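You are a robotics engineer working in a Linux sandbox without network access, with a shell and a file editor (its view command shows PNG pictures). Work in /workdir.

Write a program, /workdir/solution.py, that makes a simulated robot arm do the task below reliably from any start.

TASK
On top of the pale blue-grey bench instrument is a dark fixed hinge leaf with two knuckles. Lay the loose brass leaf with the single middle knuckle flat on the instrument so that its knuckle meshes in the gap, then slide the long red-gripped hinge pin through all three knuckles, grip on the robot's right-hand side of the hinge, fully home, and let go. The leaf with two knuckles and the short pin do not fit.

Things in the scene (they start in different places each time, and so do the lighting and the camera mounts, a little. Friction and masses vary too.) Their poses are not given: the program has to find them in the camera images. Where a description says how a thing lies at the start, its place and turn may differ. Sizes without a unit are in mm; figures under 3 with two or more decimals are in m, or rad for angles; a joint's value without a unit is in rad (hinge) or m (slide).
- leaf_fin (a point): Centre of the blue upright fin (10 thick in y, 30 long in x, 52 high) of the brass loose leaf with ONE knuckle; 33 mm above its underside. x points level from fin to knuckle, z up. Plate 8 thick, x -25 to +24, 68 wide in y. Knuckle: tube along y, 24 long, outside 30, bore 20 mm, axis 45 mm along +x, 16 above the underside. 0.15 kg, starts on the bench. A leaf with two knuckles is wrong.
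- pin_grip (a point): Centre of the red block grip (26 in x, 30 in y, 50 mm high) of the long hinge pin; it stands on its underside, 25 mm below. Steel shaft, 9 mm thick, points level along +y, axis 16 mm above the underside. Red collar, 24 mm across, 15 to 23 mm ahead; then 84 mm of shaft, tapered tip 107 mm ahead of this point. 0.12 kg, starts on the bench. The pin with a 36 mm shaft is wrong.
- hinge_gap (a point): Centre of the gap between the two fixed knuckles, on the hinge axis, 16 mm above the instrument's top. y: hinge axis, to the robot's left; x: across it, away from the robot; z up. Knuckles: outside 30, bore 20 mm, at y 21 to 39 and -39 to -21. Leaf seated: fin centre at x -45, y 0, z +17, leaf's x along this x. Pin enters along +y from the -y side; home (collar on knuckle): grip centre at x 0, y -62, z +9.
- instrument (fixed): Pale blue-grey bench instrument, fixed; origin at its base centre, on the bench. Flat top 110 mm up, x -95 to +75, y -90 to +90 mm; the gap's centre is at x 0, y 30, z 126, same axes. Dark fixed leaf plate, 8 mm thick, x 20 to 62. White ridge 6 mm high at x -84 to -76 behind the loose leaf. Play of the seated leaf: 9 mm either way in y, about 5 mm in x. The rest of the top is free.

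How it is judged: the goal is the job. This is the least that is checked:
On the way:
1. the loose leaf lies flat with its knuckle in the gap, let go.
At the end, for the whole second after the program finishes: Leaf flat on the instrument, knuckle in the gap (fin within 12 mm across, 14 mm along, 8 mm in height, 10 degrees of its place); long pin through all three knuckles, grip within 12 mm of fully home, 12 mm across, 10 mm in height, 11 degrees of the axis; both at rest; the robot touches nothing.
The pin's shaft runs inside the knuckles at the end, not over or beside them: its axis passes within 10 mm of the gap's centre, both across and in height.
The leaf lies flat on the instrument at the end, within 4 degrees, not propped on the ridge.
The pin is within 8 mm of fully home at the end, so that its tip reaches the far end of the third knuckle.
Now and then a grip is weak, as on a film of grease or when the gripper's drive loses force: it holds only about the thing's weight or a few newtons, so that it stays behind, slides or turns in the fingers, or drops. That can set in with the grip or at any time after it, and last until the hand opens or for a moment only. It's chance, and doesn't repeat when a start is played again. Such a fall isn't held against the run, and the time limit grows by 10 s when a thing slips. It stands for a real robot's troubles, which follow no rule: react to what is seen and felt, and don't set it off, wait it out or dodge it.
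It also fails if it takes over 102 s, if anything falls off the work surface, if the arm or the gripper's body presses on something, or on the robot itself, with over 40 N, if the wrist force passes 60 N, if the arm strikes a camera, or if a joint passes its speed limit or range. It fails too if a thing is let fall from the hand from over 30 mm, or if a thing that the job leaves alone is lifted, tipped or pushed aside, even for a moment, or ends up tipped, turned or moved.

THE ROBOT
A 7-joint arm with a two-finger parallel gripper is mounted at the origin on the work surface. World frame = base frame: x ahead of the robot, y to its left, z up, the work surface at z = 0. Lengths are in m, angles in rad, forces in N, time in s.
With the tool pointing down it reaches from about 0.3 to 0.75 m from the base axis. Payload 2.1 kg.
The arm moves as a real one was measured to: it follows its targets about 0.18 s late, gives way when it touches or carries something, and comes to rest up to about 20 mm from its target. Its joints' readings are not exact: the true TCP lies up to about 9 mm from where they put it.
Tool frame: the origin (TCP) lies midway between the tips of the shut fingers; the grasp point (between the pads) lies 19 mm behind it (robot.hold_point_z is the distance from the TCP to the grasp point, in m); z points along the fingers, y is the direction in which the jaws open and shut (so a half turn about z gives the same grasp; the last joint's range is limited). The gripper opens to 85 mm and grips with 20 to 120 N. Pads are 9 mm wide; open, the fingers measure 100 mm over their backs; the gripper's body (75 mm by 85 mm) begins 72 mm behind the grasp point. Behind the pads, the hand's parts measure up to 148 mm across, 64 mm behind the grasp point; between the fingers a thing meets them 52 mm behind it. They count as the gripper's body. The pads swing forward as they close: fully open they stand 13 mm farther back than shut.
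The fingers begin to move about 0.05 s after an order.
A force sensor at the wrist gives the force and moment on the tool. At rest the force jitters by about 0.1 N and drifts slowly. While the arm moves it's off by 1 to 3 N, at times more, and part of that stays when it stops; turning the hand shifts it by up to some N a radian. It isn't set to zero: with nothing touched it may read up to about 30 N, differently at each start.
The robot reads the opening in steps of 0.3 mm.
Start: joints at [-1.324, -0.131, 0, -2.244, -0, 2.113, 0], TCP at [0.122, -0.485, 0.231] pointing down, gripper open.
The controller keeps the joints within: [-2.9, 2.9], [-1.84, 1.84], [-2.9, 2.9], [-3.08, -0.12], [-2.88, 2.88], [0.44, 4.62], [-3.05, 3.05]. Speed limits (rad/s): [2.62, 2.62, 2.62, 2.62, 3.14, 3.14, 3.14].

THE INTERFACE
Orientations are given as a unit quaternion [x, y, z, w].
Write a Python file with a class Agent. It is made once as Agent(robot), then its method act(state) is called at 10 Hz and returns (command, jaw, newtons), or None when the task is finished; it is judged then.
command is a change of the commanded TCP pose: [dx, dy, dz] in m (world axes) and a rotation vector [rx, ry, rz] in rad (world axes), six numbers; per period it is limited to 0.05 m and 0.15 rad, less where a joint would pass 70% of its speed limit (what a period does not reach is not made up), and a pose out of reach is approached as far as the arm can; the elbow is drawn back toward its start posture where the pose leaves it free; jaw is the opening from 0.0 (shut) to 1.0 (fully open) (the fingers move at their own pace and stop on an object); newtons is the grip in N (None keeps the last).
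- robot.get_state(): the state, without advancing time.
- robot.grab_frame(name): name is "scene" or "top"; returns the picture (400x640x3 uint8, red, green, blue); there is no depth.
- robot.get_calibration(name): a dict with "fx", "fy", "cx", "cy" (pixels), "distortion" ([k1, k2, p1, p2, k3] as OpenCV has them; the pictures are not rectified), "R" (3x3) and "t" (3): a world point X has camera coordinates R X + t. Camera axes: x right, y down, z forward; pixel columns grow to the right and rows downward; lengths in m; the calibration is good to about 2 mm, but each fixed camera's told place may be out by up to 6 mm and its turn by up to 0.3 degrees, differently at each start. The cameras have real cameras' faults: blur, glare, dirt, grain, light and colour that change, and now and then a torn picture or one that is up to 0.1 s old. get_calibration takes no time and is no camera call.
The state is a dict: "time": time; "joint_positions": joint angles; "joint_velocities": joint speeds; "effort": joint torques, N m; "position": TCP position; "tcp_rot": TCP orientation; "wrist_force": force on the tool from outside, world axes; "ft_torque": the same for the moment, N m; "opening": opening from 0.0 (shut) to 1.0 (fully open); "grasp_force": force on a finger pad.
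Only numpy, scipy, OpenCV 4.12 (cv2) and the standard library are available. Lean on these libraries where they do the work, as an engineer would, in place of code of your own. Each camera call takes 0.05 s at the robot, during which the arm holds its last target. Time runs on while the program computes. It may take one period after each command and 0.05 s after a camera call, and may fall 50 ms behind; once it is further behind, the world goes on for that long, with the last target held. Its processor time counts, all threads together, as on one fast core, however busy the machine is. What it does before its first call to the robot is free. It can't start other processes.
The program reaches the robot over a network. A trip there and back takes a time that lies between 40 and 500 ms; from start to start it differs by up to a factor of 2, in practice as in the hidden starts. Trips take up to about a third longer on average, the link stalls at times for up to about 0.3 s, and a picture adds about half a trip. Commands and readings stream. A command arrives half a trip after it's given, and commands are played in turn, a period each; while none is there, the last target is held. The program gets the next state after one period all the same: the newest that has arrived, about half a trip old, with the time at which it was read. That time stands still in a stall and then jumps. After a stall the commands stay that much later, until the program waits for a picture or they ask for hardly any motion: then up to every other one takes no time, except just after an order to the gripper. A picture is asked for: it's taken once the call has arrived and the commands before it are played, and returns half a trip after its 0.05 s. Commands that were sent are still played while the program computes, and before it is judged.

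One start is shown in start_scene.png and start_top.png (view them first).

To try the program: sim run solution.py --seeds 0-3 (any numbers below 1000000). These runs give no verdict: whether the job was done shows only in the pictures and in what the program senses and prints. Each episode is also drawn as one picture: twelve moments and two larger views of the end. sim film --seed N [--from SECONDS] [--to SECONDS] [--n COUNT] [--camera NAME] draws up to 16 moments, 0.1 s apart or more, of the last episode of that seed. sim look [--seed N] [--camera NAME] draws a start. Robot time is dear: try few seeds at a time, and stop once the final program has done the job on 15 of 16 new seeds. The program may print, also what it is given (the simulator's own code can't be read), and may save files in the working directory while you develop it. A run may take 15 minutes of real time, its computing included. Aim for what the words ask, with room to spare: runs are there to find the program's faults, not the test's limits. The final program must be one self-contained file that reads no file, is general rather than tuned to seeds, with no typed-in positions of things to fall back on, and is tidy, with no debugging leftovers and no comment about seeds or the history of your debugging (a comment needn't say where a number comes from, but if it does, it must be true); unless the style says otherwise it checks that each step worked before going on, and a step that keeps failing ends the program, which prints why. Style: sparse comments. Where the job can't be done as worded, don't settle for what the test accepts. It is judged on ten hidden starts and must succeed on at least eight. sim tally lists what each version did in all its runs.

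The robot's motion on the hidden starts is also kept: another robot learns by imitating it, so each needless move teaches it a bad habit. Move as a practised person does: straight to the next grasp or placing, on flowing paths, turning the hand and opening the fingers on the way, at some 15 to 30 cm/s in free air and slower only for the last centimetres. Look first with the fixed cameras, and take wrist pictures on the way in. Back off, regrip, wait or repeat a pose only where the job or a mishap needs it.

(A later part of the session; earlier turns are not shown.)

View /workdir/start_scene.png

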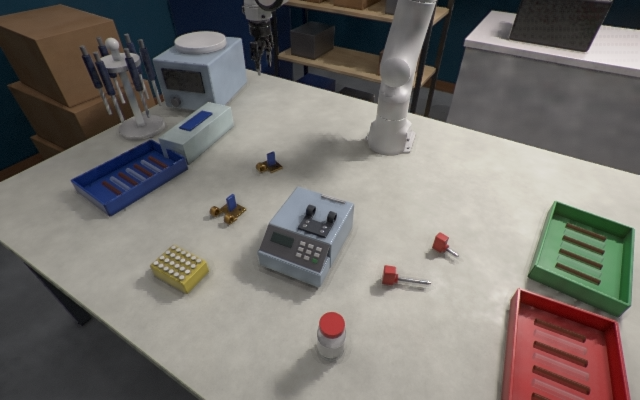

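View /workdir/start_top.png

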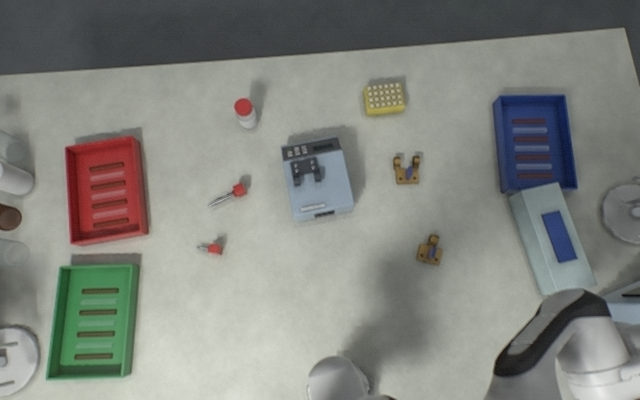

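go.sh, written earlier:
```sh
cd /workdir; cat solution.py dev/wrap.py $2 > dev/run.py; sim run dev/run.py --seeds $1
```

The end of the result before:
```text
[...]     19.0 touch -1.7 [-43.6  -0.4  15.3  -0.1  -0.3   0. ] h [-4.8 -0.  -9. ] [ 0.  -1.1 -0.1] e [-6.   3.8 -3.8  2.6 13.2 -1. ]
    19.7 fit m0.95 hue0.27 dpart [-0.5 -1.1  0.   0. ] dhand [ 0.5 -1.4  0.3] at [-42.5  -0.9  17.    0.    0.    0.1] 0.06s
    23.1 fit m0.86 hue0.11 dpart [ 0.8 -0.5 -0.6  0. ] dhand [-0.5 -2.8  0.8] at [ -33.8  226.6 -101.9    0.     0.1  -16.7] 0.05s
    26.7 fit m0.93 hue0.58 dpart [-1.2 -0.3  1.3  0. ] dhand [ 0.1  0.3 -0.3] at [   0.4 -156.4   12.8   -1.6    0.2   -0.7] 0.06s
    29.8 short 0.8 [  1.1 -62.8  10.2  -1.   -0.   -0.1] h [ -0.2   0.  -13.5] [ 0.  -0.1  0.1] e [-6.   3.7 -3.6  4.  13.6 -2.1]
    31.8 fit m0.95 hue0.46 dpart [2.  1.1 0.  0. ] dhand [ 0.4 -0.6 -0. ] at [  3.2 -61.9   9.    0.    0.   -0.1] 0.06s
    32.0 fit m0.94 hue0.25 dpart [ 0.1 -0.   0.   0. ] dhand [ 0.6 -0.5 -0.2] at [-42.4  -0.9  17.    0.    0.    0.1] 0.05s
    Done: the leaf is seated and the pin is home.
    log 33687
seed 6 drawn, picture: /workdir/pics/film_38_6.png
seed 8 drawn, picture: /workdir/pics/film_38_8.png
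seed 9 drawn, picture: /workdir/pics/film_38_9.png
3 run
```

```bash
cd /workdir; (echo "WHO='pin';WHEN=(3,26);LEN=3"; cat dev/drop.py) > /tmp/x.py; bash dev/go.sh 10,11,14 /tmp/x.py | grep -v '   res' | cut -c1-220
```

```text
seed 10: ran (64.58 s, 3.32 s of it while the program computed)
  peaks (forces smoothed over 0.04 s; joint_speed as a share of its limit): {'wrist_N': 6.91, 'joint_speed': 0.63}
  printed:
    5.3 fit m0.95 hue0.36 dpart [-0.7  1.9 -1.3  0.5] dhand [-0.3  1.8 -1.5] at [ -56.5 -415.8  -94.5    0.     0.    26.6] 0.06s
    8.8 fit m0.95 hue0.39 dpart [-0.6  0.1  0.6  1.4] dhand [ 0.5 -0.8 -0. ] at [-44.   -0.6  55.4  -0.1  -0.5   1.4] 0.07s
    10.4 touch -1.0 [-44.6   0.1  16.   -0.1  -0.1  -0.1] h [ -3.6  -0.1 -11.9] [ 0.  -0.1 -0.3] e [-6.5  3.6 -3.1  2.2 13.5 -0.2]
    11.1 fit m0.95 hue0.33 dpart [-1.4  0.1  0.   0.3] dhand [ 0.8 -0.8 -0.3] at [-45.5   0.3  17.    0.    0.   -0.4] 0.06s
    15.2 fit m0.89 hue0.35 dpart [ 0.  -0.2 -0.   0. ] dhand [-0.1 -0.6  0.1] at [-266.3  307.  -101.4   -0.     0.1   -9.9] 0.03s
    inject 10 [-262.4  301.9  -37.9   -0.4    0.2   -9.2]
    Mishap with the pin: it slipped out of the fingers.
    17.6 fit m0.89 hue0.00 dpart [30.1 -6.9  0.   0. ] dhand [ 1.3 -2.5 -0.6] at [-236.5  304.8 -101.     0.     0.    -7.9] 0.29s
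    18.1 fit m0.89 hue0.00 dpart [30.9 -6.8  0.   0. ] dhand [ 0.7 -0.7 -0.5] at [-235.7  305.1 -101.     0.     0.    -7.9] 0.35s
    21.2 locate True [(0.91, [-182.0, 179.0, -113.0], [1.0, 0.0, 0.0])]
    21.8 fit m0.95 hue0.36 dpart [ 0.4 -0.3  0.   0.8] dhand [-0.2 -0.3  0.5] at [-45.    0.2  17.    0.    0.    0.4] 0.09s
    The pin has tipped over: standing it up.
    Mishap with the pin: the fingers did not close on it.
    30.1 locate True [(0.92, [-179.0, 181.0, -113.0], [1.0, 0.0, 0.0]), (0.18, [-294.0, 31.0, -111.0], [0.0, 1.0, 0.0])]
    31.1 fit m0.95 hue0.37 dpart [0.1 0.  0.  0. ] dhand [-0.2  0.1  0.2] at [-45.    0.2  17.    0.    0.    0.4] 0.07s
    The pin has tipped over: standing it up.
    Mishap with the pin: the fingers did not close on it.
    39.5 locate True [(0.92, [-172.0, 184.0, -111.0], [0.0, 1.0, 0.0]), (0.12, [-288.0, 46.0, -101.0], [0.0, 0.0, 1.0])]
    40.3 fit m0.95 hue0.36 dpart [ 0.1 -0.   0.   0.2] dhand [-0.2  0.2  0.2] at [-44.8   0.2  17.    0.    0.    0.6] 0.07s
    The pin has tipped over: standing it up.
    48.6 touch 8.6 [-174.9  183.8  -92.4    0.5   -0.5   37.7] h [-1.6 -0.  -3.8] [0. 0. 0.] e [-4.4 -2.6  0.2 -9.3  6.6 -4.6]
    50.6 fit m0.83 hue0.42 dpart [2.6 3.6 0.  0. ] dhand [ 0.6  2.  -1. ] at [-172.9  187.8 -101.     0.     0.    37.7] 0.08s
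    54.0 fit m0.86 hue0.37 dpart [ 1.5  2.  -1.7  0. ] dhand [ 0.1 -0.7  0. ] at [-170.3  191.4 -103.1    0.2   -0.1   37.7] 0.06s
    57.5 fit m0.94 hue0.53 dpart [-1.3 -1.1  2.1  0. ] dhand [ 0.4 -0.5  0. ] at [  -0.7 -157.9   13.6   -1.7    0.    -1. ] 0.10s
    60.7 short 0.3 [  0.3 -62.3  10.4  -1.1  -0.   -0.1] h [-1.5  0.2 -7.9] [-0.  -0.1  1.1] e [-5.1  4.2 -1.8  4.1 12.2 -2.3]
    62.8 fit m0.94 hue0.43 dpart [1.2 0.8 0.  0. ] dhand [ 1.  -0.8 -0.4] at [  1.4 -61.4   9.    0.    0.   -0.1] 0.08s
    63.1 fit m0.94 hue0.36 dpart [0.9 0.  0.  0.6] dhand [ 1.  -0.8 -0.4] at [-43.9   0.3  17.    0.    0.    1.3] 0.08s
    Done: the leaf is seated and the pin is home.
    log 13865
seed 11: ran (73.12 s, 2.72 s of it while the program computed)
  peaks (forces smoothed over 0.04 s; joint_speed as a share of its limit): {'wrist_N': 20.0, 'joint_speed': 0.62}
  printed:
    5.1 fit m0.93 hue0.36 dpart [ 0.5 -0.8  0.3  5.7] dhand [-1.6 -0.5  2.1] at [ -99.4 -455.4  -92.7   -0.1    0.     1.1] 0.07s
    8.8 fit m0.92 hue0.40 dpart [-2.2 -0.2  2.3  1.5] dhand [-0.1  0.2 -0. ] at [-44.7  -0.5  57.    0.   -1.2   1.4] 0.08s
    10.5 touch 0.1 [-44.1   0.4  17.1   0.   -0.1  -0.1] h [ -4.2   0.1 -10.1] [ 0.   0.1 -2.5] e [-9.7 -0.3 -1.9  1.3 12.5  0.8]
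    11.2 fit m0.90 hue0.39 dpart [-0.3  0.2  0.   0.2] dhand [ 0.3  0.1 -0.3] at [-44.5   0.5  17.    0.    0.   -0.4] 0.04s
    15.4 fit m0.92 hue0.29 dpart [-0.4  0.8  0.4  0. ] dhand [-1.5 -0.7  1.4] at [-247.1  305.6 -101.1   -0.1    0.1   19.2] 0.04s
    inject 3 [-247.5  305.5 -101.1   -0.2    0.1   19.3]
    Mishap with the pin: it slipped out of the fingers.
    16.9 fit m0.81 hue0.01 dpart [25.4 17.2  0.   0. ] dhand [-0.2 -0.5  0.3] at [-226.4  326.8 -101.     0.     0.    19.6] 0.18s
    17.4 fit m0.81 hue0.01 dpart [25.9 17.9  0.   0. ] dhand [ 0.  -0.4 -0. ] at [-226.2  327.6 -101.     0.     0.    19.6] 0.19s
    20.4 locate True [(0.76, [-199.0, 210.0, -101.0], [0.0, 0.0, 1.0])]
    21.0 fit m0.85 hue0.34 dpart [ 0.9 -0.9  0.   0.9] dhand [ 1.   0.5 -1.9] at [-43.5  -0.2  17.    0.    0.    0.5] 0.19s
    Mishap with the pin: the fingers did not close on it.
    27.0 fit m0.83 hue0.38 dpart [ 9.7 -0.3  0.   0. ] dhand [ 0.5 -0.1 -0.5] at [-189.6  212.  -101.     0.     0.   143.8] 0.07s
    27.4 fit m0.85 hue0.34 dpart [ 0.4 -0.3  0.   0.7] dhand [ 0.9 -0.3 -0.9] at [-43.   -0.5  17.    0.    0.    1.3] 0.09s
    Mishap with the pin: the fingers did not close on it.
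    32.4 fit m0.72 hue0.35 dpart [ 8.  -1.3  0.   0. ] dhand [ 1.1 -0.2 -1.1] at [-181.5  212.4 -101.     0.     0.   129.8] 0.08s
    32.8 fit m0.72 hue0.35 dpart [ 8.5 -1.6  0.   0. ] dhand [ 1.1 -0.3 -1.1] at [-181.   212.2 -101.     0.     0.   129.8] 0.10s
    35.8 locate True [(0.95, [-175.0, 209.0, -111.0], [0.0, 1.0, 0.0]), (-0.7, [46.0, 473.0, -101.0], [0.0, 0.0, -1.0])]
    36.6 fit m0.87 hue0.41 dpart [0.2 0.2 0.  0.3] dhand [ 0.3  0.  -0.5] at [-42.8  -0.2  17.    0.    0.    1. ] 0.06s
    The pin has tipped over: standing it up.
    45.6 touch 7.2 [-174.4  209.2  -93.8    0.1    0.4   41.8] h [ 1.5  0.  -4.3] [0. 0. 0.] e [-8.4 -6.3  1.4 -9.1  6.6 -1.8]
    47.7 fit m0.90 hue0.47 dpart [-3.1  2.3  0.   0. ] dhand [ 0.8  1.8 -1.1] at [-178.   210.8 -101.     0.     0.    41.8] 0.12s
    51.0 fit m0.84 hue0.30 dpart [ 0.1  3.4 -0.5  0. ] dhand [ 0.1 -0.9 -0. ] at [-177.4  215.3 -102.1    0.1   -0.1   45.5] 0.05s
    54.7 fit m0.95 hue0.33 dpart [-2.4 -1.   3.   0. ] dhand [ 0.7  0.3 -0.9] at [  -0.5 -159.    15.5   -1.8    0.    -5.5] 0.08s
    55.0 short 94.4 [   1.8 -156.4   18.1   -8.5    0.5   -1.3] h [ -1.8  -0.2 -13.9] [-0.   6.  -4.8] e [-8.   1.8 -1.3  6.5 12.3  2. ]
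    Mishap with the pin: it ran beside the knuckles.
    59.3 touch 6.8 [ 42.7 -81.2  15.8   0.2  -0.1  -0.3] h [ -1.8  -0.2 -13.9] [-0.   6.  -4.8] e [-8.1  1.8 -1.   5.4 12.6  3.3]
    61.2 fit m0.88 hue0.40 dpart [1.7 2.2 0.  0. ] dhand [ 1.   0.1 -1. ] at [ 44.  -78.7   9.    0.    0.   -0.3] 0.05s
    61.5 fit m0.87 hue0.38 dpart [ 0.  -0.1  0.   0.7] dhand [ 1.   0.1 -1. ] at [-42.7  -0.3  17.    0.    0.    1.7] 0.07s
    63.9 fit m0.90 hue0.38 dpart [-0.1 -0.9  0.7  0. ] dhand [ 0.9  0.1 -0.9] at [ 44.8 -79.6   9.5   0.    0.1  -2.3] 0.05s
    66.2 fit m0.95 hue0.38 dpart [-2.2 -0.7  2.5  0. ] dhand [ 0.4 -0.4 -0. ] at [  -2.6 -158.5   15.    -1.5    0.1   -0.8] 0.07s
    69.2 short 0.4 [  1.4 -62.4  10.   -0.4   0.1  -0.3] h [  1.4   0.4 -13.7] [-0.   0.1  0.5] e [-9.6  0.2 -1.9  3.3 13.4  2.1]
    71.3 fit m0.84 hue0.27 dpart [1.  1.2 0.  0. ] dhand [ 1.  -0.1 -1. ] at [  2.2 -61.    9.    0.    0.   -0.3] 0.06s
    71.6 fit m0.87 hue0.37 dpart [-0.3  0.1  0.   0.5] dhand [ 1.1 -0.1 -1. ] at [-43.   -0.3  17.    0.    0.    1.2] 0.12s
    Done: the leaf is seated and the pin is home.
    log 5605
seed 14: ran (22.92 s, 1.83 s of it while the program computed)
  peaks (forces smoothed over 0.04 s; joint_speed as a share of its limit): {'wrist_N': 5.22, 'joint_speed': 0.37}
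  printed:
    5.1 fit m0.95 hue0.39 dpart [-2.6  4.3 -0.8  1.2] dhand [-1.9  3.4 -0.7] at [-254.  -249.4  -93.8   -0.1   -0.     2.6] 0.06s
    8.1 fit m0.93 hue0.45 dpart [ 0.3  1.  -0.8  1.8] dhand [-0.  -0.6  0.3] at [-42.1  -0.1  53.8  -0.   -1.2  -1.3] 0.06s
    9.6 touch 0.3 [-44.6   0.2  17.3  -0.   -0.   -0.2] h [-4.  -0.3 -8.6] [-0.   0.3  1.2] e [-7.1  5.7 -1.9  2.2 12.8 -1.3]
    10.2 fit m0.92 hue0.41 dpart [ 0.3 -0.1  0.   0.5] dhand [ 0.1 -0.6  0.2] at [-44.6   0.   17.    0.    0.   -0.6] 0.04s
    13.6 fit m0.90 hue0.60 dpart [-0.8 -0.6  0.8  0. ] dhand [-0.3 -1.1  0.4] at [ -63.7  235.2 -100.3    0.     0.1  -22.8] 0.05s
    inject 19 [-33.2  40.4  84.9  -0.9   0.1 -12. ]
    Mishap with the pin: it slipped out of the fingers.
    16.8 fit m0.59 hue0.01 dpart [23.  -4.6  0.   0. ] dhand [ 0.4  0.3 -0.6] at [ -42.3  227.7 -101.     0.     0.   -22.4] 0.60s
    17.4 fit m0.58 hue0.00 dpart [12.9 -6.1  0.   0. ] dhand [ 0.5  0.  -0.4] at [ -52.4  227.8 -101.     0.     0.   -22.4] 0.47s
    20.7 locate True [(0.9, [-127.0, -180.0, -113.0], [-1.0, 0.0, 0.0]), (0.02, [-44.0, 447.0, -113.0], [-1.0, 0.0, 0.0])]
    21.4 fit m0.94 hue0.40 dpart [-4.4 -1.5  0.   0. ] dhand [-0.1  0.2  0.1] at [-49.1  -0.8  17.    0.    0.   -0.7] 0.23s
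    The pin has tipped over: standing it up.
    Stopped: the pin has tipped over where it cannot be stood up
    log 4740
seed 10 drawn, picture: /workdir/pics/film_41_10.png
seed 11 drawn, picture: /workdir/pics/film_41_11.png
seed 14 drawn, picture: /workdir/pics/film_41_14.png
3 run
```

```bash
cd /workdir/dev && export OMP_NUM_THREADS=1 && cat > crop.py <<'E'
from replay import *
tiles=[]
for k in sys.argv[1:]:
  d=pickle.load(open('/workdir/log/r%s.pkl'%k,'rb'));L=d['log'];P=d['pics']
  for i,p in enumerate(P):
    if p[0]=='top' and p[3]:
      for q in (P[i-1],p):
        v=View(Camera(d['cal'][q[0]]),q[1]);t=v.tint('red')
        best=None
        c=v.camera.project(PT[k] if (PT:={'13865':[.47,.26,.02],'5605':[.43,.32,.02],'4740':[.45,-.1,.02]}) else 0)[0].astype(int)
        im=cv2.resize(q[1][c[1]-35:c[1]+35,c[0]-40:c[0]+40,::-1],None,fx=4,fy=4,interpolation=cv2.INTER_CUBIC);cv2.putText(im,'%s %.1f'%(k,q[2]['time']),(3,15),0,.5,(0,255,255),1);tiles.append(im)
  for i,l in enumerate(L):
    if 'recover' in l['w'] and 'recover' not in L[i-1]['w']: print(k,l['st']['time'],[round(x['st']['opening']*85,1) for x in L[i-9:i+1]],[round(x['st']['grasp_force']) for x in L[i-9:i+1]],'hand',l['hand'][:3,3]*1e3,l['hand'][:3,2],l['hand'][:3,1])
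while len(tiles)%6:tiles.append(0*tiles[0])
cv2.imwrite('../pics/r.png',np.vstack([np.hstack(tiles[i:i+6]) for i in range(0,len(tiles),6)]))
E
python3 crop.py 13865 5605 4740; cd ..; sim film --seed 11 --from 15.2 --to 17.2 --n 8 --camera scene
```

View /workdir/pics/r.png

```text
13865 16.8083 [24.1, 24.1, 24.1, 24.1, 24.1, 24.1, 26.8, 26.8, 26.8, 19.6] [69, 69, 69, 69, 69, 69, 0, 0, 0, 0] hand [458.7 281.4 140.4] [-0. -0. -1.] [ 1.  -0.3  0. ]
13865 25.375 [51.9, 51.9, 51.9, 51.9, 51.9, 51.9, 51.9, 46.2, 29.8, 23.3] [0, 0, 0, 0, 0, 0, 0, 0, 0, 69] hand [475.5 251.1   9.8] [-0.1  0.6 -0.8] [1.  0.2 0. ]
13865 34.675 [51.9, 51.9, 51.9, 51.9, 51.9, 51.9, 51.9, 50.7, 37.4, 23.8] [0, 0, 0, 0, 0, 0, 0, 0, 1, 68] hand [480.9 254.   11.5] [-0.1  0.6 -0.8] [1.  0.2 0. ]
5605 16.2083 [27.1, 24.3, 24.3, 24.3, 24.3, 24.3, 26.8, 26.8, 26.8, 20.6] [0, 69, 69, 69, 69, 69, 0, 0, 0, 65] hand [401.2 422.4  59.7] [-0.  0. -1.] [ 1.   0.1 -0. ]
5605 25.0833 [47.9, 47.9, 47.9, 47.9, 47.9, 47.9, 47.9, 42.1, 27.1, 17.8] [0, 0, 0, 0, 0, 0, 0, 0, 1, 68] hand [433.3 322.7  34.8] [ 0.  0. -1.] [ 0.7 -0.7  0. ]
5605 30.4667 [47.9, 47.9, 47.9, 47.9, 47.9, 47.9, 47.9, 42.1, 27.1, 18.8] [0, 0, 0, 0, 0, 0, 0, 0, 1, 68] hand [443.7 322.1  34.8] [ 0.  0. -1.] [ 0.5 -0.9 -0. ]
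5605 55.875 [24.1, 24.1, 24.1, 24.1, 24.1, 24.1, 24.1, 24.1, 24.1, 24.1] [69, 69, 69, 69, 69, 69, 69, 69, 69, 69] hand [548.  -86.5 129.5] [-0. -0. -1.] [-1.   0.3  0. ]
4740 16.1 [24.3, 24.3, 24.3, 24.3, 24.3, 24.3, 26.8, 26.8, 26.8, 14.8] [69, 69, 69, 69, 69, 69, 0, 0, 0, 0] hand [608.9 -36.9 192.6] [ 0. -0. -1.] [1.  0.1 0. ]
picture: /workdir/pics/part_1_11.png
```

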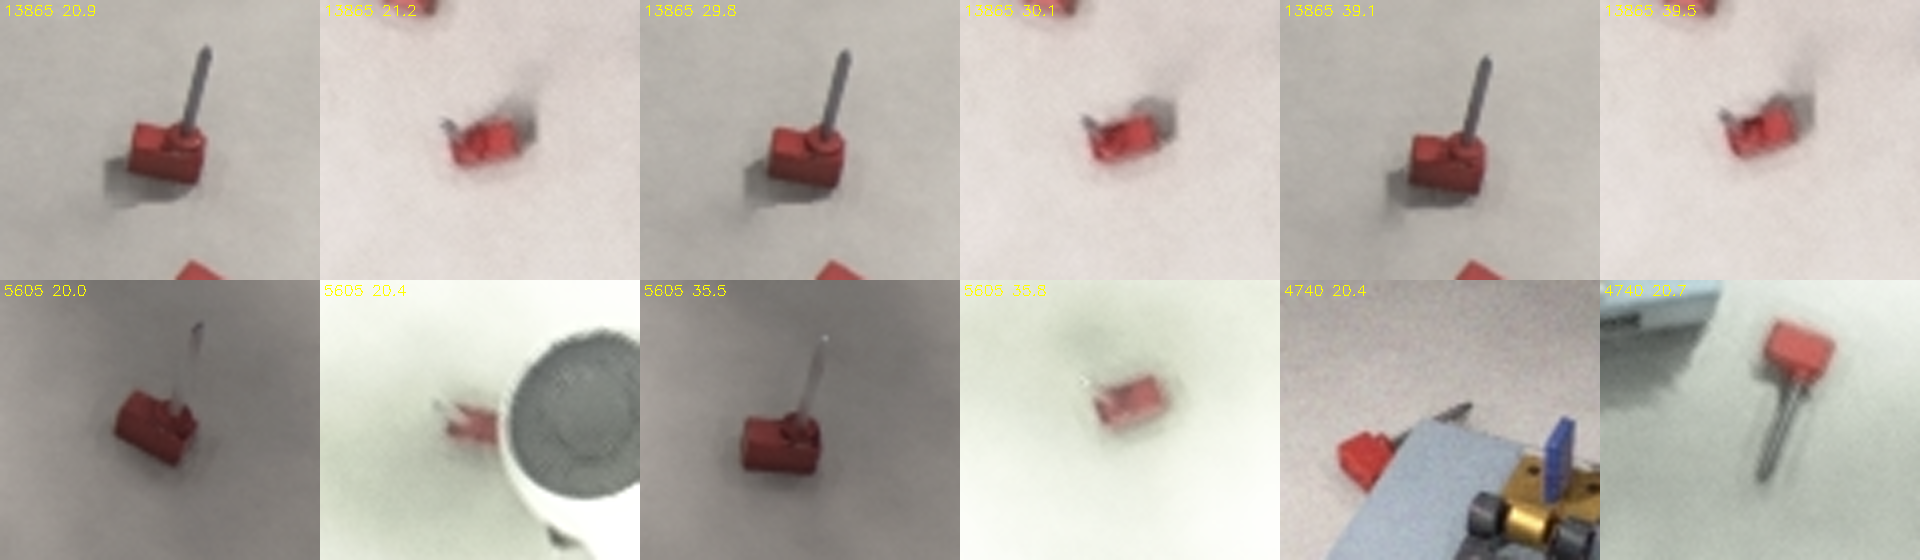

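```bash
cd /workdir/dev && export OMP_NUM_THREADS=1 && cat > loc5.py <<'E'
from replay import *
import inspect
src=inspect.getsource(solution.fit_fallen_pin).replace("        found.append(","        if match>.6: print('     ',up,'m %.3f'%match,'tr',[round(float(np.mean(shaft_trace([v],[T],T[None,:3,:3]))),3) for v in views],[round(float(norm(np.subtract(*v.camera.project(apply(T,[mm(0,0,-9),PIN_TIP])))))) for v in views])\n        found.append(")
exec(src,solution.__dict__)
import textwrap
src=textwrap.dedent(inspect.getsource(Agent.plan_righting)).replace("    for cost, grasp, target, path in","    print([(round(o[0],1),reachable(self.servo.q,o[3])) for o in sorted(options,key=lambda o:o[0])[:60:6]],crowding)\n    for cost, grasp, target, path in")
exec(src,solution.__dict__);Agent.plan_righting=solution.plan_righting
for k in sys.argv[1:]:
  d,a=start(k);P=d['pics'];a.leaf.pose=a.hinge@pose(SEAT);print(k,a.cameras['top'].eye*1e3,a.cameras['scene'].eye*1e3)
  for i,p in enumerate(P):
    if p[0]=='top' and p[3]:
      a.robot.i=i-1;ok=a.locate(a.pin);print('  %.1f'%p[2]['time'],ok,a.pin.pose[:3,3]*1e3,a.pin.pose[2,:3],a.pin.pose[:3,2])
      if ok and a.pin.pose[2,2]<.9:
        a.servo=Servo(a.state['joint_positions']);a.aim=a.hand()
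        try: g,w,tg=a.plan_righting();print('   pick z',(a.pin.pose@g)[:3,2],'put z',(tg@g)[:3,2],tg[:3,3]*1e3,tg[:3,1])
        except Failure as e:print(e)
E
python3 loc5.py 13865 5605 4740
```

```text
13865 [ 286.     8.5 1246.6] [1154.8  394.3  774.4]
      [0. 0. 1.] m 0.825 tr [0.034, 0.009] [38, 35]
      [1. 0. 0.] m 0.913 tr [0.149, 0.007] [27, 34]
      [-1. -0. -0.] m 0.870 tr [0.102, 0.004] [27, 34]
      [0. 1. 0.] m 0.920 tr [0.158, -0.048] [28, 10]
      [-0. -0. -1.] m 0.745 tr [-0.004, -0.016] [37, 36]
  21.2 True [471.2 261.   13. ] [1. 0. 0.] [ 0.2 -1.   0. ]
[(np.float64(5.9), True), (np.float64(6.8), False), (np.float64(7.2), False), (np.float64(9.0), True), (np.float64(15.3), True), (np.float64(15.9), False), (np.float64(16.3), True), (np.float64(18.0), True), (np.float64(19.7), False), (np.float64(20.4), False)] 0.03157553486039923
   pick z [-0.1  0.6 -0.8] put z [ 0.4 -0.7 -0.6] [471.2 261.   25. ] [-0.9 -0.5  0. ]
      [0. 0. 1.] m 0.814 tr [0.04, 0.022] [38, 35]
      [1. 0. 0.] m 0.919 tr [0.15, 0.005] [27, 34]
      [-1. -0. -0.] m 0.867 tr [0.105, 0.006] [27, 34]
      [0. 1. 0.] m 0.926 tr [0.16, -0.048] [28, 10]
      [-0. -0. -1.] m 0.672 tr [0.045, 0.017] [37, 35]
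  30.1 True [474.9 261.9  13. ] [1. 0. 0.] [ 0.2 -1.   0. ]
[(np.float64(5.8), True), (np.float64(6.8), False), (np.float64(7.2), True), (np.float64(8.9), False), (np.float64(18.7), True), (np.float64(19.3), False), (np.float64(19.7), True), (np.float64(20.4), True), (np.float64(23.1), True), (np.float64(23.7), True)] 0.03506442950528845
   pick z [-0.1  0.6 -0.8] put z [ 0.4 -0.7 -0.6] [474.9 261.9  25. ] [-0.9 -0.5  0. ]
      [0. 0. 1.] m 0.811 tr [0.04, 0.025] [38, 35]
      [1. 0. 0.] m 0.910 tr [0.144, 0.004] [27, 34]
      [-1. -0. -0.] m 0.853 tr [0.106, 0.004] [27, 34]
      [0. 1. 0.] m 0.921 tr [0.144, -0.048] [28, 10]
      [-0. -0. -1.] m 0.696 tr [0.039, 0.022] [39, 35]
  39.5 True [481.4 263.8  15. ] [0. 1. 0.] [ 0.4 -0.9  0. ]
[(np.float64(4.4), True), (np.float64(5.5), True), (np.float64(5.8), True), (np.float64(6.6), False), (np.float64(7.3), False), (np.float64(8.1), False), (np.float64(11.9), True), (np.float64(14.6), True), (np.float64(15.5), True), (np.float64(16.7), False)] 0.05653584720482057
   pick z [-0.2  0.5 -0.8] put z [ 0.4 -0.7 -0.6] [481.4 263.8  25. ] [-0.5  0.9  0. ]
5605 [ 257.     7.3 1246.6] [1145.6  408.6  774.9]
      [0. 0. 1.] m 0.757 tr [-0.01, 0.148] [30, 34]
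      [1. 0. 0.] m 0.748 tr [0.004, 0.11] [35, 35]
      [-1. -0. -0.] m 0.683 tr [0.0, 0.083] [38, 35]
      [0. 1. 0.] m 0.782 tr [0.026, 0.007] [29, 11]
      [-0. -0. -1.] m 0.760 tr [0.006, 0.175] [33, 34]
  20.4 True [427.8 320.   25. ] [0. 0. 1.] [0. 0. 1.]
      [0. 0. 1.] m 0.869 tr [0.004, 0.006] [36, 34]
      [1. 0. 0.] m 0.928 tr [0.03, 0.007] [27, 34]
      [-1. -0. -0.] m 0.939 tr [0.016, 0.022] [33, 33]
      [0. 1. 0.] m 0.947 tr [0.045, -0.008] [29, 11]
      [-0. -0. -1.] m 0.779 tr [0.01, 0.019] [39, 36]
  35.8 True [451.6 314.1  15. ] [0. 1. 0.] [ 0.4 -0.9  0. ]
[(np.float64(3.9), True), (np.float64(4.7), True), (np.float64(5.0), False), (np.float64(5.5), True), (np.float64(5.7), True), (np.float64(6.2), True), (np.float64(6.5), False), (np.float64(6.9), True), (np.float64(7.3), True), (np.float64(7.5), True)] 0.026876460161747297
   pick z [-0.2  0.5 -0.8] put z [ 0.4 -0.7 -0.6] [451.6 314.1  25. ] [-0.5  0.9  0. ]
4740 [ 280.2   15.2 1233. ] [1170.6  381.8  769.7]
      [0. 0. 1.] m 0.847 tr [0.004] [35]
      [1. 0. 0.] m 0.874 tr [0.133] [34]
      [-1. -0. -0.] m 0.898 tr [0.128] [34]
      [0. 1. 0.] m 0.859 tr [-0.051] [8]
      [-0. -0. -1.] m 0.856 tr [0.001] [35]
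  20.7 True [ 507.8 -127.2   13. ] [-1.  0.  0.] [0.3 0.9 0. ]
[(np.float64(29.2), True), (np.float64(33.5), False), (np.float64(36.3), False), (np.float64(39.0), True), (np.float64(41.5), True), (np.float64(44.8), True), (np.float64(45.8), False), (np.float64(49.3), False), (np.float64(51.3), True), (np.float64(56.7), True)] 0.05264333920050149
the pin has tipped over where it cannot be stood up
```

```bash
cd /workdir/dev && export OMP_NUM_THREADS=1 && cat > /tmp/p.py <<'E'
from ed import *
rep("""        shaft = np.mean(shaft_trace(views, [T] * len(views), T[None, :3, :3]))
        found.append((match + 0.4 * shaft + 0.01 * up[2], match, T))
""","""        side_on = [view for view in views if view.camera.apart(T[:3, 3], apply(T, PIN_TIP)) > 18]
        shaft = min((np.mean(shaft_trace([view], [T], T[None, :3, :3])) for view in side_on), default=0.05)
        found.append((match + 0.4 * shaft + 0.01 * up[2], match, T))
""")
rep("""    def across(self, point):""","""    def apart(self, a, b):
        return norm(self.project(a) - self.project(b))

    def across(self, point):""")
rep("""        middle = items[0][1][:3, 3]
        self.scenery = [(shape, T) for shape, T in view.scenery
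                        if 5 < norm(np.subtract(*self.camera.project([T[:3, 3], middle]))) < 45]
""","""        middle = items[0][1][:3, 3]
        self.scenery = [(shape, T) for shape, T in view.scenery if 5 < self.camera.apart(T[:3, 3], middle) < 45]
""")
rep("""    def loosen(self):
        self.P[10:, 10:] += np.diag([*mm(2.5, 0, 8), 0, 0.06, 0.012]) ** 2
""","""    def loosen(self, pivot=0.06):
        self.P[10:, 10:] += np.diag([*mm(2.5, 0, 8), 0, pivot, 0.012]) ** 2
""")
rep("            self.belief.loosen()\n        self.grip_faltered = False","            self.belief.loosen(0.06 if self.grip_faltered else 0.02)\n        self.grip_faltered = False")
rep("turn_limit=0.09","turn_limit=0.08")
rep("""        if norm(between(self.carried(), self.hinge @ T)[:3]) > 7 * MM:
""","""        off = between(self.carried(), self.hinge @ T)
        if norm(off[:3]) > 7 * MM or norm(off[3:]) > 0.08:
""")
rep("""        return abs(off[0]) > 8 * MM or off[2] > 9 * MM
""","""        return off[1] > -84 * MM and (abs(off[0]) > 8 * MM or off[2] > 9 * MM)
""")
rep("""        y = self.aim[1, 3]
        for side in (-np.sign(y), np.sign(y)):
            place = np.array([0.35, np.clip(y + 0.27 * side, -0.4, 0.4), 0.27])
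            goal = pose(place, turn(np.arctan2(place[1], place[0]) * Z) @ DOWN)
""","""        bearing = np.arctan2(self.aim[1, 3], self.aim[0, 3])
        for side in (-np.sign(bearing), np.sign(bearing)):
            goal = pose(R=turn(np.clip(bearing + 0.9 * side, -1, 1) * Z)) @ pose([0.38, 0, 0.25], DOWN)
""")
rep("        self.pin_origin = self.pin.pose[:3, 3]\n","        self.vacant = [self.leaf.pose[:2, 3], self.pin.pose[:2, 3]]\n")
sub("    def plan_righting(self):","    def stand_pin_up",'''    def plan_righting(self):
        """A grasp and a pose that bring the pin a quarter turn nearer to upright, or else out of a tight spot."""
        T = self.pin.pose
        up = np.round(T[2, :3])
        next_up, width = Y if up[2] else Z, 30 * MM if up[0] else 26 * MM
        outline, options = hand_outline(width + 22 * MM), []

        def slanted(degrees):
            closing, slant = np.cross(up, next_up), np.radians(degrees)
            approach = -np.cos(slant) * up - np.sin(slant) * next_up
            return pose(((11 if up[0] else -2) * next_up - 2 * up) * MM, np.c_[np.cross(closing, approach), closing, approach])

        def awkward(hand):
            towards_base = max(-hand[:2, 2] @ hand[:2, 3] / norm(hand[:2, 3]), 0)
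            return max(8 * MM - self.clearance(apply(hand, outline), self.pin), 0) / MM + 2 * towards_base

        spots = [np.r_[T[:2, 3], TOP * (T[2, 3] > TOP)]] + [np.r_[xy, 0] for xy in self.vacant]
        plans = [(slanted(degrees), next_up, self.pin.grasps[0][0], 0) for degrees in (35, 45, 55)]
        if not up[1]:
            plans += [(slanted(degrees), up, slanted(45), 8) for degrees in (0, -20)]
        for grasp, then_up, next_grasp, penalty in plans:
            stance, pick = Rotation.align_vectors([Z], [then_up])[0].as_matrix(), T @ grasp
            penalty += awkward(pick)
            for place, R in product(spots, yaws(30)):
                target = pose(place + abs(then_up) @ mm(13, 15, 25) * Z, R @ stance)
                room = self.clearance(apply(moved(target, 15 * MM * Z), PIN.points[::6]), self.pin)
                cost = (penalty + awkward(target @ grasp) + awkward(target @ next_grasp) + max(12 - room / MM, 0)
                        + norm(between(T, target) * [5, 5, 5, 1, 1, 1]) + norm(between(target, self.hinge)[3:]))
                for flipped in (grasp, grasp @ HALF_TURN):
                    options.append((cost + norm(between(self.aim, T @ flipped)[3:]), flipped, target))
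        for cost, grasp, target in sorted(options, key=lambda option: option[0])[:80]:
            path = [moved(end @ grasp, height * Z) for end in (T, target) for height in (0.1, 0)]
            if cost < 25 and reachable(self.servo.q, path):
                return grasp, width, target
        raise Failure('the pin has tipped over where it cannot be stood up')

''')
save()
E
PYTHONPATH=. python3 /tmp/p.py && sed -i 's/reachable(self.servo.q,o\[3\]))/0)/; s/,crowding)/)/; s/cost, grasp, target, path in/cost, grasp, target in/g' loc5.py && python3 loc5.py 13865 5605 4740 | grep -v "^      "; python3 - <<'E'
import sys;sys.argv=['x'];sys.path.insert(0,'/workdir/dev')
from replay import *
import time
d,a=start(21212);a.leaf.pose=a.hinge@pose(SEAT);a.state=d['pics'][-1][2];a.servo=Servo(a.state['joint_positions']);a.aim=a.hand()
g=np.random.default_rng(0);res=[]
for i in range(40):
    up=[X,-X,Y][i%3]
    while 1:
        p=np.array([g.uniform(.38,.68),g.uniform(-.2,.4),abs(up)@mm(13,15,25)]);T=pose(p,turn(g.uniform(0,6.3)*Z)@Rotation.align_vectors([Z],[up])[0].as_matrix())
        if a.clearance(apply(T,PIN.points),a.pin)>.005:break
    a.pin.pose=T;t0=time.process_time();n=0
    try:
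        while a.pin.pose[2,2]<.9 and n<4: a.pin.pose=a.plan_righting()[2];n+=1
    except Failure: n=-n-10
    res.append((n,round(distance_to_box(apply(inv(a.hinge),p)[:2],CASE[0][:2],CASE[1][:2])*1e3),round(time.process_time()-t0,1)))
print(res)
E
```

```text
13865 [ 286.     8.5 1246.6] [1154.8  394.3  774.4]
  21.2 True [472.6 260.2  15. ] [0. 1. 0.] [ 0.3 -1.   0. ]
[(np.float64(3.5), 0), (np.float64(4.3), 0), (np.float64(5.1), 0), (np.float64(5.9), 0), (np.float64(6.6), 0), (np.float64(7.0), 0), (np.float64(7.4), 0), (np.float64(7.8), 0), (np.float64(8.1), 0), (np.float64(8.4), 0)]
   pick z [-0.2  0.5 -0.8] put z [ 0.4 -0.7 -0.6] [472.6 260.2  25. ] [-0.5  0.9  0. ]
  30.1 True [476.1 261.   15. ] [0. 1. 0.] [ 0.3 -0.9  0. ]
[(np.float64(3.6), 0), (np.float64(4.2), 0), (np.float64(4.4), 0), (np.float64(4.9), 0), (np.float64(5.0), 0), (np.float64(5.2), 0), (np.float64(5.7), 0), (np.float64(5.9), 0), (np.float64(6.2), 0), (np.float64(6.5), 0)]
   pick z [-0.2  0.5 -0.8] put z [ 0.4 -0.7 -0.6] [476.1 261.   25. ] [-0.5  0.9  0. ]
  39.5 True [481.4 263.8  15. ] [0. 1. 0.] [ 0.4 -0.9  0. ]
[(np.float64(3.5), 0), (np.float64(4.4), 0), (np.float64(5.1), 0), (np.float64(5.8), 0), (np.float64(6.5), 0), (np.float64(6.9), 0), (np.float64(7.4), 0), (np.float64(7.7), 0), (np.float64(8.1), 0), (np.float64(8.4), 0)]
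   pick z [-0.2  0.5 -0.8] put z [ 0.4 -0.7 -0.6] [481.4 263.8  25. ] [-0.5  0.9  0. ]
5605 [ 257.     7.3 1246.6] [1145.6  408.6  774.9]
  20.4 True [429.6 319.8  15. ] [0. 1. 0.] [-0.2 -1.   0. ]
[(np.float64(3.8), 0), (np.float64(4.1), 0), (np.float64(4.4), 0), (np.float64(4.5), 0), (np.float64(4.7), 0), (np.float64(4.9), 0), (np.float64(5.2), 0), (np.float64(5.3), 0), (np.float64(5.3), 0), (np.float64(5.3), 0)]
   pick z [ 0.1  0.6 -0.8] put z [ 0.4 -0.7 -0.6] [429.6 319.8  25. ] [-0.5  0.9  0. ]
  35.8 True [451.6 314.1  15. ] [0. 1. 0.] [ 0.4 -0.9  0. ]
[(np.float64(3.8), 0), (np.float64(4.3), 0), (np.float64(4.5), 0), (np.float64(4.9), 0), (np.float64(5.0), 0), (np.float64(5.2), 0), (np.float64(5.5), 0), (np.float64(5.7), 0), (np.float64(5.9), 0), (np.float64(6.0), 0)]
   pick z [-0.2  0.5 -0.8] put z [ 0.4 -0.7 -0.6] [451.6 314.1  25. ] [-0.5  0.9  0. ]
4740 [ 280.2   15.2 1233. ] [1170.6  381.8  769.7]
  20.7 True [ 507.8 -127.2   13. ] [-1.  0.  0.] [0.3 0.9 0. ]
[(np.float64(11.3), 0), (np.float64(12.2), 0), (np.float64(13.1), 0), (np.float64(13.8), 0), (np.float64(13.9), 0), (np.float64(14.0), 0), (np.float64(14.3), 0), (np.float64(14.5), 0), (np.float64(14.8), 0), (np.float64(15.4), 0)]
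   pick z [ 0.  0. -1.] put z [ 0.  0. -1.] [ 394.2 -217.2   13. ] [-0.9  0.5  0. ]
[(1, 154, 0.2), (-10, 132, 0.5), (1, 157, 0.1), (1, 138, 0.2), (2, 47, 0.4), (1, 113, 0.1), (-10, 38, 0.2), (1, 41, 0.3), (1, 135, 0.1), (1, 148, 0.4), (-10, 103, 0.6), (1, 41, 0.1), (1, 72, 0.2), (1, 186, 0.3), (1, 117, 0.1), (2, 201, 0.4), (2, 68, 0.4), (1, 106, 0.1), (1, 223, 0.2), (-10, 229, 0.5), (1, 203, 0.4), (1, 193, 0.2), (1, 142, 0.4), (1, 145, 0.1), (1, 141, 0.4), (2, 34, 0.3), (-10, 31, 0.1), (2, 60, 0.3), (1, 118, 0.2), (1, 173, 0.1), (-10, 130, 0.5), (-10, 99, 0.6), (1, 116, 0.1), (-10, 128, 0.5), (1, 198, 0.2), (-10, 64, 0.1), (2, 173, 0.4), (1, 69, 0.2), (1, 134, 0.1), (1, 182, 0.2)]
```

```bash
cd /workdir/dev && export OMP_NUM_THREADS=1 && cat > /tmp/p.py <<'E'
from ed import *
rep("""            penalty += awkward(pick)
            for place, R in product(spots, yaws(30)):
""","""            penalty += awkward(pick)
            flips = [g for g in (grasp, grasp @ HALF_TURN) if reachable(self.servo.q, [moved(T @ g, 0.1 * Z), T @ g])]
            for place, R in product(spots, yaws(30)):
""")
rep("""                for flipped in (grasp, grasp @ HALF_TURN):
                    options.append((cost + norm(between(self.aim, T @ flipped)[3:]), flipped, target))
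""","""                options += [(cost + norm(between(self.aim, T @ g)[3:]), g, target) for g in flips]
""")
save()
E
PYTHONPATH=. python3 /tmp/p.py
cat > slip.py <<'E'

_W=Agent
class Agent(_W):
    """light grip for a while, with the force reading left as if firm"""
    def __init__(s,r):
        super().__init__(r);s.n=0;s.on=False;s.plan=None
    def act(s,st):
        if s.on and st['grasp_force']<35: st=dict(st,grasp_force=69.)
        return super().act(st)
    def tamper(s,c):
        if s.plan is None: s.plan=PLANS[int(abs(s.cal['top']['t'][0])*1e6)]
        who,where,at,n,gap=s.plan
        if s.n or s.loaded and s.held.name==who and where in s.where(): s.n+=1
        if s.n>=at and c[1]>0: s.n=999
        s.on=at<=s.n<at+n+4
        if at<=s.n<at+n:
            if s.n==at: print('inject',s.plan,_fmt(s.at_hinge(s.carried())))
            return c[0],(s.width+gap*MM)/STROKE,20
        return c
E
(echo "PLANS={4740:('pin','bring',19,3,.8),24245:('pin','bring',14,4,-.15),15300:('pin','slide_in',12,60,-.05),17878:('leaf','bring',12,4,-.15)}"; cat slip.py) > /tmp/x.py; cd ..; bash dev/go.sh 14,17,18,19 /tmp/x.py | grep -v '   res' | cut -c1-220
```

```text
seed 14: ran (46.62 s, 1.99 s of it while the program computed)
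  peaks (forces smoothed over 0.04 s; joint_speed as a share of its limit): {'wrist_N': 11.07, 'joint_speed': 0.51}
  printed:
    5.1 fit m0.96 hue0.43 dpart [-2.3  4.4 -1.2  1.2] dhand [-1.9  3.1 -0.5] at [-253.8 -249.2  -94.3   -0.1   -0.     2.6] 0.07s
    8.2 fit m0.92 hue0.47 dpart [ 0.3  0.6 -0.6  1.7] dhand [ 0.2 -0.7  0.2] at [-42.1  -0.6  54.   -0.   -1.2  -1.1] 0.08s
    9.6 touch 0.3 [-44.7   0.3  17.3  -0.    0.   -0.2] h [-3.7 -0.3 -8.3] [-0.   0.3  1.2] e [-6.9  5.8 -1.6  2.2 12.9 -1.1]
    10.3 fit m0.93 hue0.39 dpart [-0.1 -0.4  0.   1.1] dhand [ 0.3 -0.5 -0.1] at [-45.1  -0.2  17.    0.    0.   -1.2] 0.05s
    13.7 fit m0.89 hue0.51 dpart [-0.8 -0.7  0.8  0. ] dhand [-0.4 -0.9  0.5] at [ -63.7  235.1 -100.3    0.     0.1  -23.2] 0.03s
    inject ('pin', 'bring', 19, 3, 0.8) [-33.3  40.2  84.9  -0.8   0.1 -11.9]
    Mishap with the pin: it slipped out of the fingers.
    16.9 fit m0.25 hue0.00 dpart [-3.   1.9  0.   0. ] dhand [ 0.8  0.5 -1.1] at [ -66.9  238.1 -101.     0.     0.   -22.4] 0.25s
    17.3 fit m0.59 hue0.00 dpart [21.2 -4.6  0.   0. ] dhand [ 0.5  0.  -0.4] at [ -44.   228.  -101.     0.     0.   -22.4] 0.51s
    21.0 locate True [(0.93, [-165.0, -114.0, -113.0], [-1.0, 0.0, 0.0])]
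    21.5 fit m0.94 hue0.40 dpart [-2.3 -1.   0.   0.4] dhand [-0.4  0.8  0.5] at [-47.5  -0.8  17.    0.    0.   -0.8] 0.30s
    The pin has tipped over: standing it up.
    30.0 touch 2.1 [-252.2 -252.7  -98.8   -0.6    0.6   22.1] h [-10.1  -0.    5.5] [0. 0. 0.] e [-2.3 15.6 -1.7 21.   4.7  8.8]
    32.0 fit m0.89 hue0.73 dpart [-1.9 -7.2  0.   0. ] dhand [ 0.5 -2.9  2.1] at [-255.2 -259.5 -101.     0.     0.    22.1] 0.06s
    36.6 fit m0.87 hue0.41 dpart [-0.4 -1.2  1.5  0. ] dhand [-2.  -2.7  4.2] at [-254.6 -259.4  -99.6    0.2   -0.4   22.1] 0.07s
    39.6 fit m0.91 hue0.43 dpart [-1.2 -0.8  1.6  0. ] dhand [ 0.1  1.7 -1.4] at [  -0.5 -159.6   14.4   -2.    -0.4   -6.4] 0.06s
    40.0 fit m0.88 hue0.41 dpart [-0.1 -0.2  0.3  0. ] dhand [ 0.8  0.8 -1.2] at [   2.3 -159.5   12.1   -1.9   -0.4   -4. ] 0.05s
    42.9 short 1.0 [ -1.9 -63.   10.3  -0.8  -0.1  -0.3] h [ -0.1  -0.1 -10.6] [ 0.  -0.5  2.9] e [-7.8  5.5 -2.   4.5 13.1 -2.3]
    44.9 fit m0.95 hue0.78 dpart [0.5 0.7 0.  0. ] dhand [ 0.6 -0.  -0.6] at [ -1.3 -62.4   9.    0.    0.   -0.3] 0.06s
    45.1 fit m0.88 hue0.39 dpart [-0.5  0.2  0.   0.1] dhand [ 0.4  0.  -0.4] at [-48.   -0.5  17.    0.    0.   -0.8] 0.13s
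    Done: the leaf is seated and the pin is home.
    log 4740
seed 17: ran (24.66 s, 0.77 s of it while the program computed)
  peaks (forces smoothed over 0.04 s; joint_speed as a share of its limit): {'wrist_N': 6.4, 'joint_speed': 0.21}
  printed:
    4.8 fit m0.95 hue0.33 dpart [-0.5  1.8 -1.1  0.1] dhand [-0.6  1.8 -0.9] at [-148.8 -310.4  -94.2   -0.     0.     8.7] 0.04s
    7.8 fit m0.92 hue0.36 dpart [-0.1  0.7 -0.3  2.4] dhand [ 0.1  0.  -0.1] at [-43.2  -0.1  54.5  -0.1   2.1   1. ] 0.07s
    9.2 touch -0.2 [-44.7   0.1  16.8  -0.1  -0.   -0.1] h [ -3.5  -0.1 -10. ] [ 0.  -0.5 -0.6] e [-6.2  4.2 -2.4  2.5 12.1 -0.3]
    9.9 fit m0.94 hue0.31 dpart [-0.2 -0.5  0.   1.7] dhand [ 0.3 -0.4 -0.1] at [-44.7  -0.3  17.    0.    0.    1.6] 0.04s
    13.8 fit m0.86 hue0.13 dpart [ 1.   0.2 -1.   0. ] dhand [-2.8 -1.1  2.8] at [-240.6  330.1 -102.5   -0.     0.1    4. ] 0.07s
    inject ('pin', 'bring', 14, 4, -0.15) [-196.4  248.4   11.4   -0.5    0.1    3.9]
    17.9 fit m0.93 hue0.60 dpart [-1.  -0.8  1.5  0. ] dhand [ 0.6  0.6 -0.9] at [  -1.7 -156.8   11.8   -1.4    0.2   -0. ] 0.04s
    21.0 short 1.0 [ -0.2 -63.    9.7  -1.1   0.1  -0.1] h [ -1.3   0.1 -11.9] [ 0.  -0.1  0.7] e [-5.7  4.9 -1.2  4.4 11.8 -0.3]
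    22.9 fit m0.92 hue0.53 dpart [1.2 1.3 0.  0. ] dhand [ 1.1 -0.1 -1. ] at [  0.9 -61.6   9.    0.    0.   -0.1] 0.08s
    23.2 fit m0.93 hue0.34 dpart [0.  0.1 0.  0.2] dhand [ 1.1 -0.1 -1. ] at [-44.7  -0.2  17.    0.    0.    1.8] 0.13s
    Done: the leaf is seated and the pin is home.
    log 24245
seed 18: ran (38.79 s, 1.77 s of it while the program computed)
  peaks (forces smoothed over 0.04 s; joint_speed as a share of its limit): {'wrist_N': 6.97, 'joint_speed': 0.37}
  printed:
    5.3 fit m0.97 hue0.35 dpart [-2.1  4.2 -1.5  0.1] dhand [-0.4  2.9 -2.1] at [-122.5 -365.6  -94.5   -0.1   -0.    16.3] 0.06s
    8.8 fit m0.96 hue0.33 dpart [ 0.3 -0.6 -0.   0.2] dhand [ 2.5 -2.5 -1.3] at [-41.7   0.3  54.7  -0.   -0.3  -0.1] 0.06s
    10.5 touch -0.3 [-44.    0.8  16.6  -0.1  -0.2  -0.1] h [ -8.2  -0.3 -10.7] [ 0.   0.  -0.2] e [-4.4  4.2 -3.7  0.8 14.7 -1.7]
    11.1 fit m0.94 hue0.32 dpart [-0.6  0.   0.   0.4] dhand [ 0.7 -1.  -0.2] at [-44.4   0.9  17.    0.    0.   -0.5] 0.05s
    15.1 fit m0.92 hue0.18 dpart [-0.1 -0.3  0.2  0. ] dhand [-1.4 -1.5  1.7] at [-279.7  150.1 -101.2   -0.    -0.    20.8] 0.04s
    18.6 fit m0.90 hue0.28 dpart [-0.8 -1.5  1.8  0. ] dhand [-0.   0.2 -0.1] at [  -2.  -157.5   12.7   -1.5    0.2   -2.6] 0.05s
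    inject ('pin', 'slide_in', 12, 60, -0.05) [   1.8 -140.1   11.8   -1.4   -0.     0.5]
    22.6 short -16.1 [  0.8 -45.9   9.8  -0.8   0.1   0.1] h [ -1.3   0.1 -10.2] [0.  0.  2.1] e [-4.5  4.5 -2.8  2.3 14.6 -2.1]
    24.5 fit m0.46 hue0.00 dpart [12.3  1.2  0.   0. ] dhand [ 0.9 -0.2 -0.7] at [ 12.6 -42.4   9.    0.    0.    0.1] 0.19s
    24.8 fit m0.44 hue0.00 dpart [14.4  0.4  0.   0. ] dhand [ 0.9 -0.  -0.9] at [ 14.8 -42.8   9.    0.    0.    0.1] 0.18s
    Mishap with the pin: the hinge does not look finished.
    25.2 fit m0.43 hue0.00 dpart [15.1  0.2  0.   0. ] dhand [ 0.8 -0.1 -0.8] at [ 15.6 -42.9   9.    0.    0.    0.1] 0.21s
    25.5 fit m0.45 hue0.00 dpart [14.1  1.8  0.   0. ] dhand [ 0.8 -0.2 -0.7] at [ 14.3 -41.5   9.    0.    0.    0.1] 0.21s
    28.9 locate True [(0.93, [1.0, -105.0, 9.0], [0.0, 0.0, 1.0])]
    29.5 fit m0.94 hue0.35 dpart [ 0.9 -0.5  0.   1.6] dhand [ 0.7  2.8 -4.9] at [-43.5   0.6  17.    0.    0.    1.1] 0.34s
    33.3 fit m0.90 hue0.23 dpart [ 0.6 -0.2 -0.5  0. ] dhand [ 0.2 -0.4  0.1] at [   2.6 -104.8    8.    -0.     0.1   -2.2] 0.04s
    35.2 short -1.6 [  0.6 -60.4   9.8  -0.8   0.2  -0.3] h [ -0.2  -0.1 -13.4] [0. 0. 0.] e [-4.   4.8 -2.5  2.2 14.7 -1.6]
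    37.1 fit m0.94 hue0.24 dpart [ 1.8 -0.8  0.   0. ] dhand [ 0.5 -0.  -0.5] at [  2.4 -60.9   9.    0.    0.   -0.3] 0.06s
    37.4 fit m0.92 hue0.36 dpart [0.2 0.2 0.  0.2] dhand [ 0.4 -0.1 -0.4] at [-43.3   0.8  17.    0.    0.    1.3] 0.08s
    Done: the leaf is seated and the pin is home.
    log 15300
seed 19: ran (24.76 s, 0.88 s of it while the program computed)
  peaks (forces smoothed over 0.04 s; joint_speed as a share of its limit): {'wrist_N': 7.01, 'joint_speed': 0.31}
  printed:
    4.9 fit m0.94 hue0.40 dpart [-1.6  4.9 -2.5  1.3] dhand [-0.2  2.7 -2. ] at [-108.2 -358.8  -95.6   -0.1    0.    15.8] 0.10s
    inject ('leaf', 'bring', 12, 4, -0.15) [ -99.7 -316.9    4.5   -0.    -0.    14. ]
    8.3 fit m0.95 hue0.41 dpart [-0.2 -0.7  0.6  2. ] dhand [ 1.5 -1.7 -0.8] at [-42.5   0.   55.3  -0.   -2.2   0.1] 0.09s
    10.0 touch 0.1 [-44.    1.   17.1  -0.1  -0.2  -0.1] h [-7.1 -0.3 -9.4] [ 0.   0.5 -0.7] e [-4.5  5.5 -2.4  0.7 13.3  0.7]
    10.7 fit m0.94 hue0.34 dpart [-2.5  1.7  0.   3.4] dhand [ 0.3 -0.4 -0.2] at [-46.8   2.1  17.    0.    0.   -3.5] 0.08s
    14.5 fit m0.86 hue0.32 dpart [ 0.1 -0.2 -0.1  0. ] dhand [-1.5 -1.8  1.3] at [ -54.   243.  -101.6   -0.     0.1    8. ] 0.05s
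    18.1 fit m0.87 hue0.46 dpart [-0.7 -0.3  0.9  0. ] dhand [ 0.7  0.9 -1.2] at [  -2.4 -156.8   13.    -1.5    0.1   -2.9] 0.04s
    21.1 short 1.7 [ -0.9 -63.7   9.9  -0.5   0.2  -0.3] h [ -0.9   0.1 -14.7] [ 0.  -0.2  1.2] e [-4.8  6.  -2.9  2.9 13.9  0.2]
    23.0 fit m0.96 hue0.42 dpart [0.9 1.4 0.  0. ] dhand [ 0.9  0.2 -1. ] at [ -0.3 -62.2   9.    0.    0.   -0.3] 0.08s
    23.3 fit m0.91 hue0.36 dpart [ 2.7 -1.2  0.   2.2] dhand [ 0.9  0.2 -1. ] at [-44.    1.4  17.    0.    0.   -1.3] 0.14s
    Done: the leaf is seated and the pin is home.
    log 17878
seed 14 drawn, picture: /workdir/pics/film_45_14.png
seed 17 drawn, picture: /workdir/pics/film_45_17.png
seed 18 drawn, picture: /workdir/pics/film_45_18.png
seed 19 drawn, picture: /workdir/pics/film_45_19.png
4 run
```

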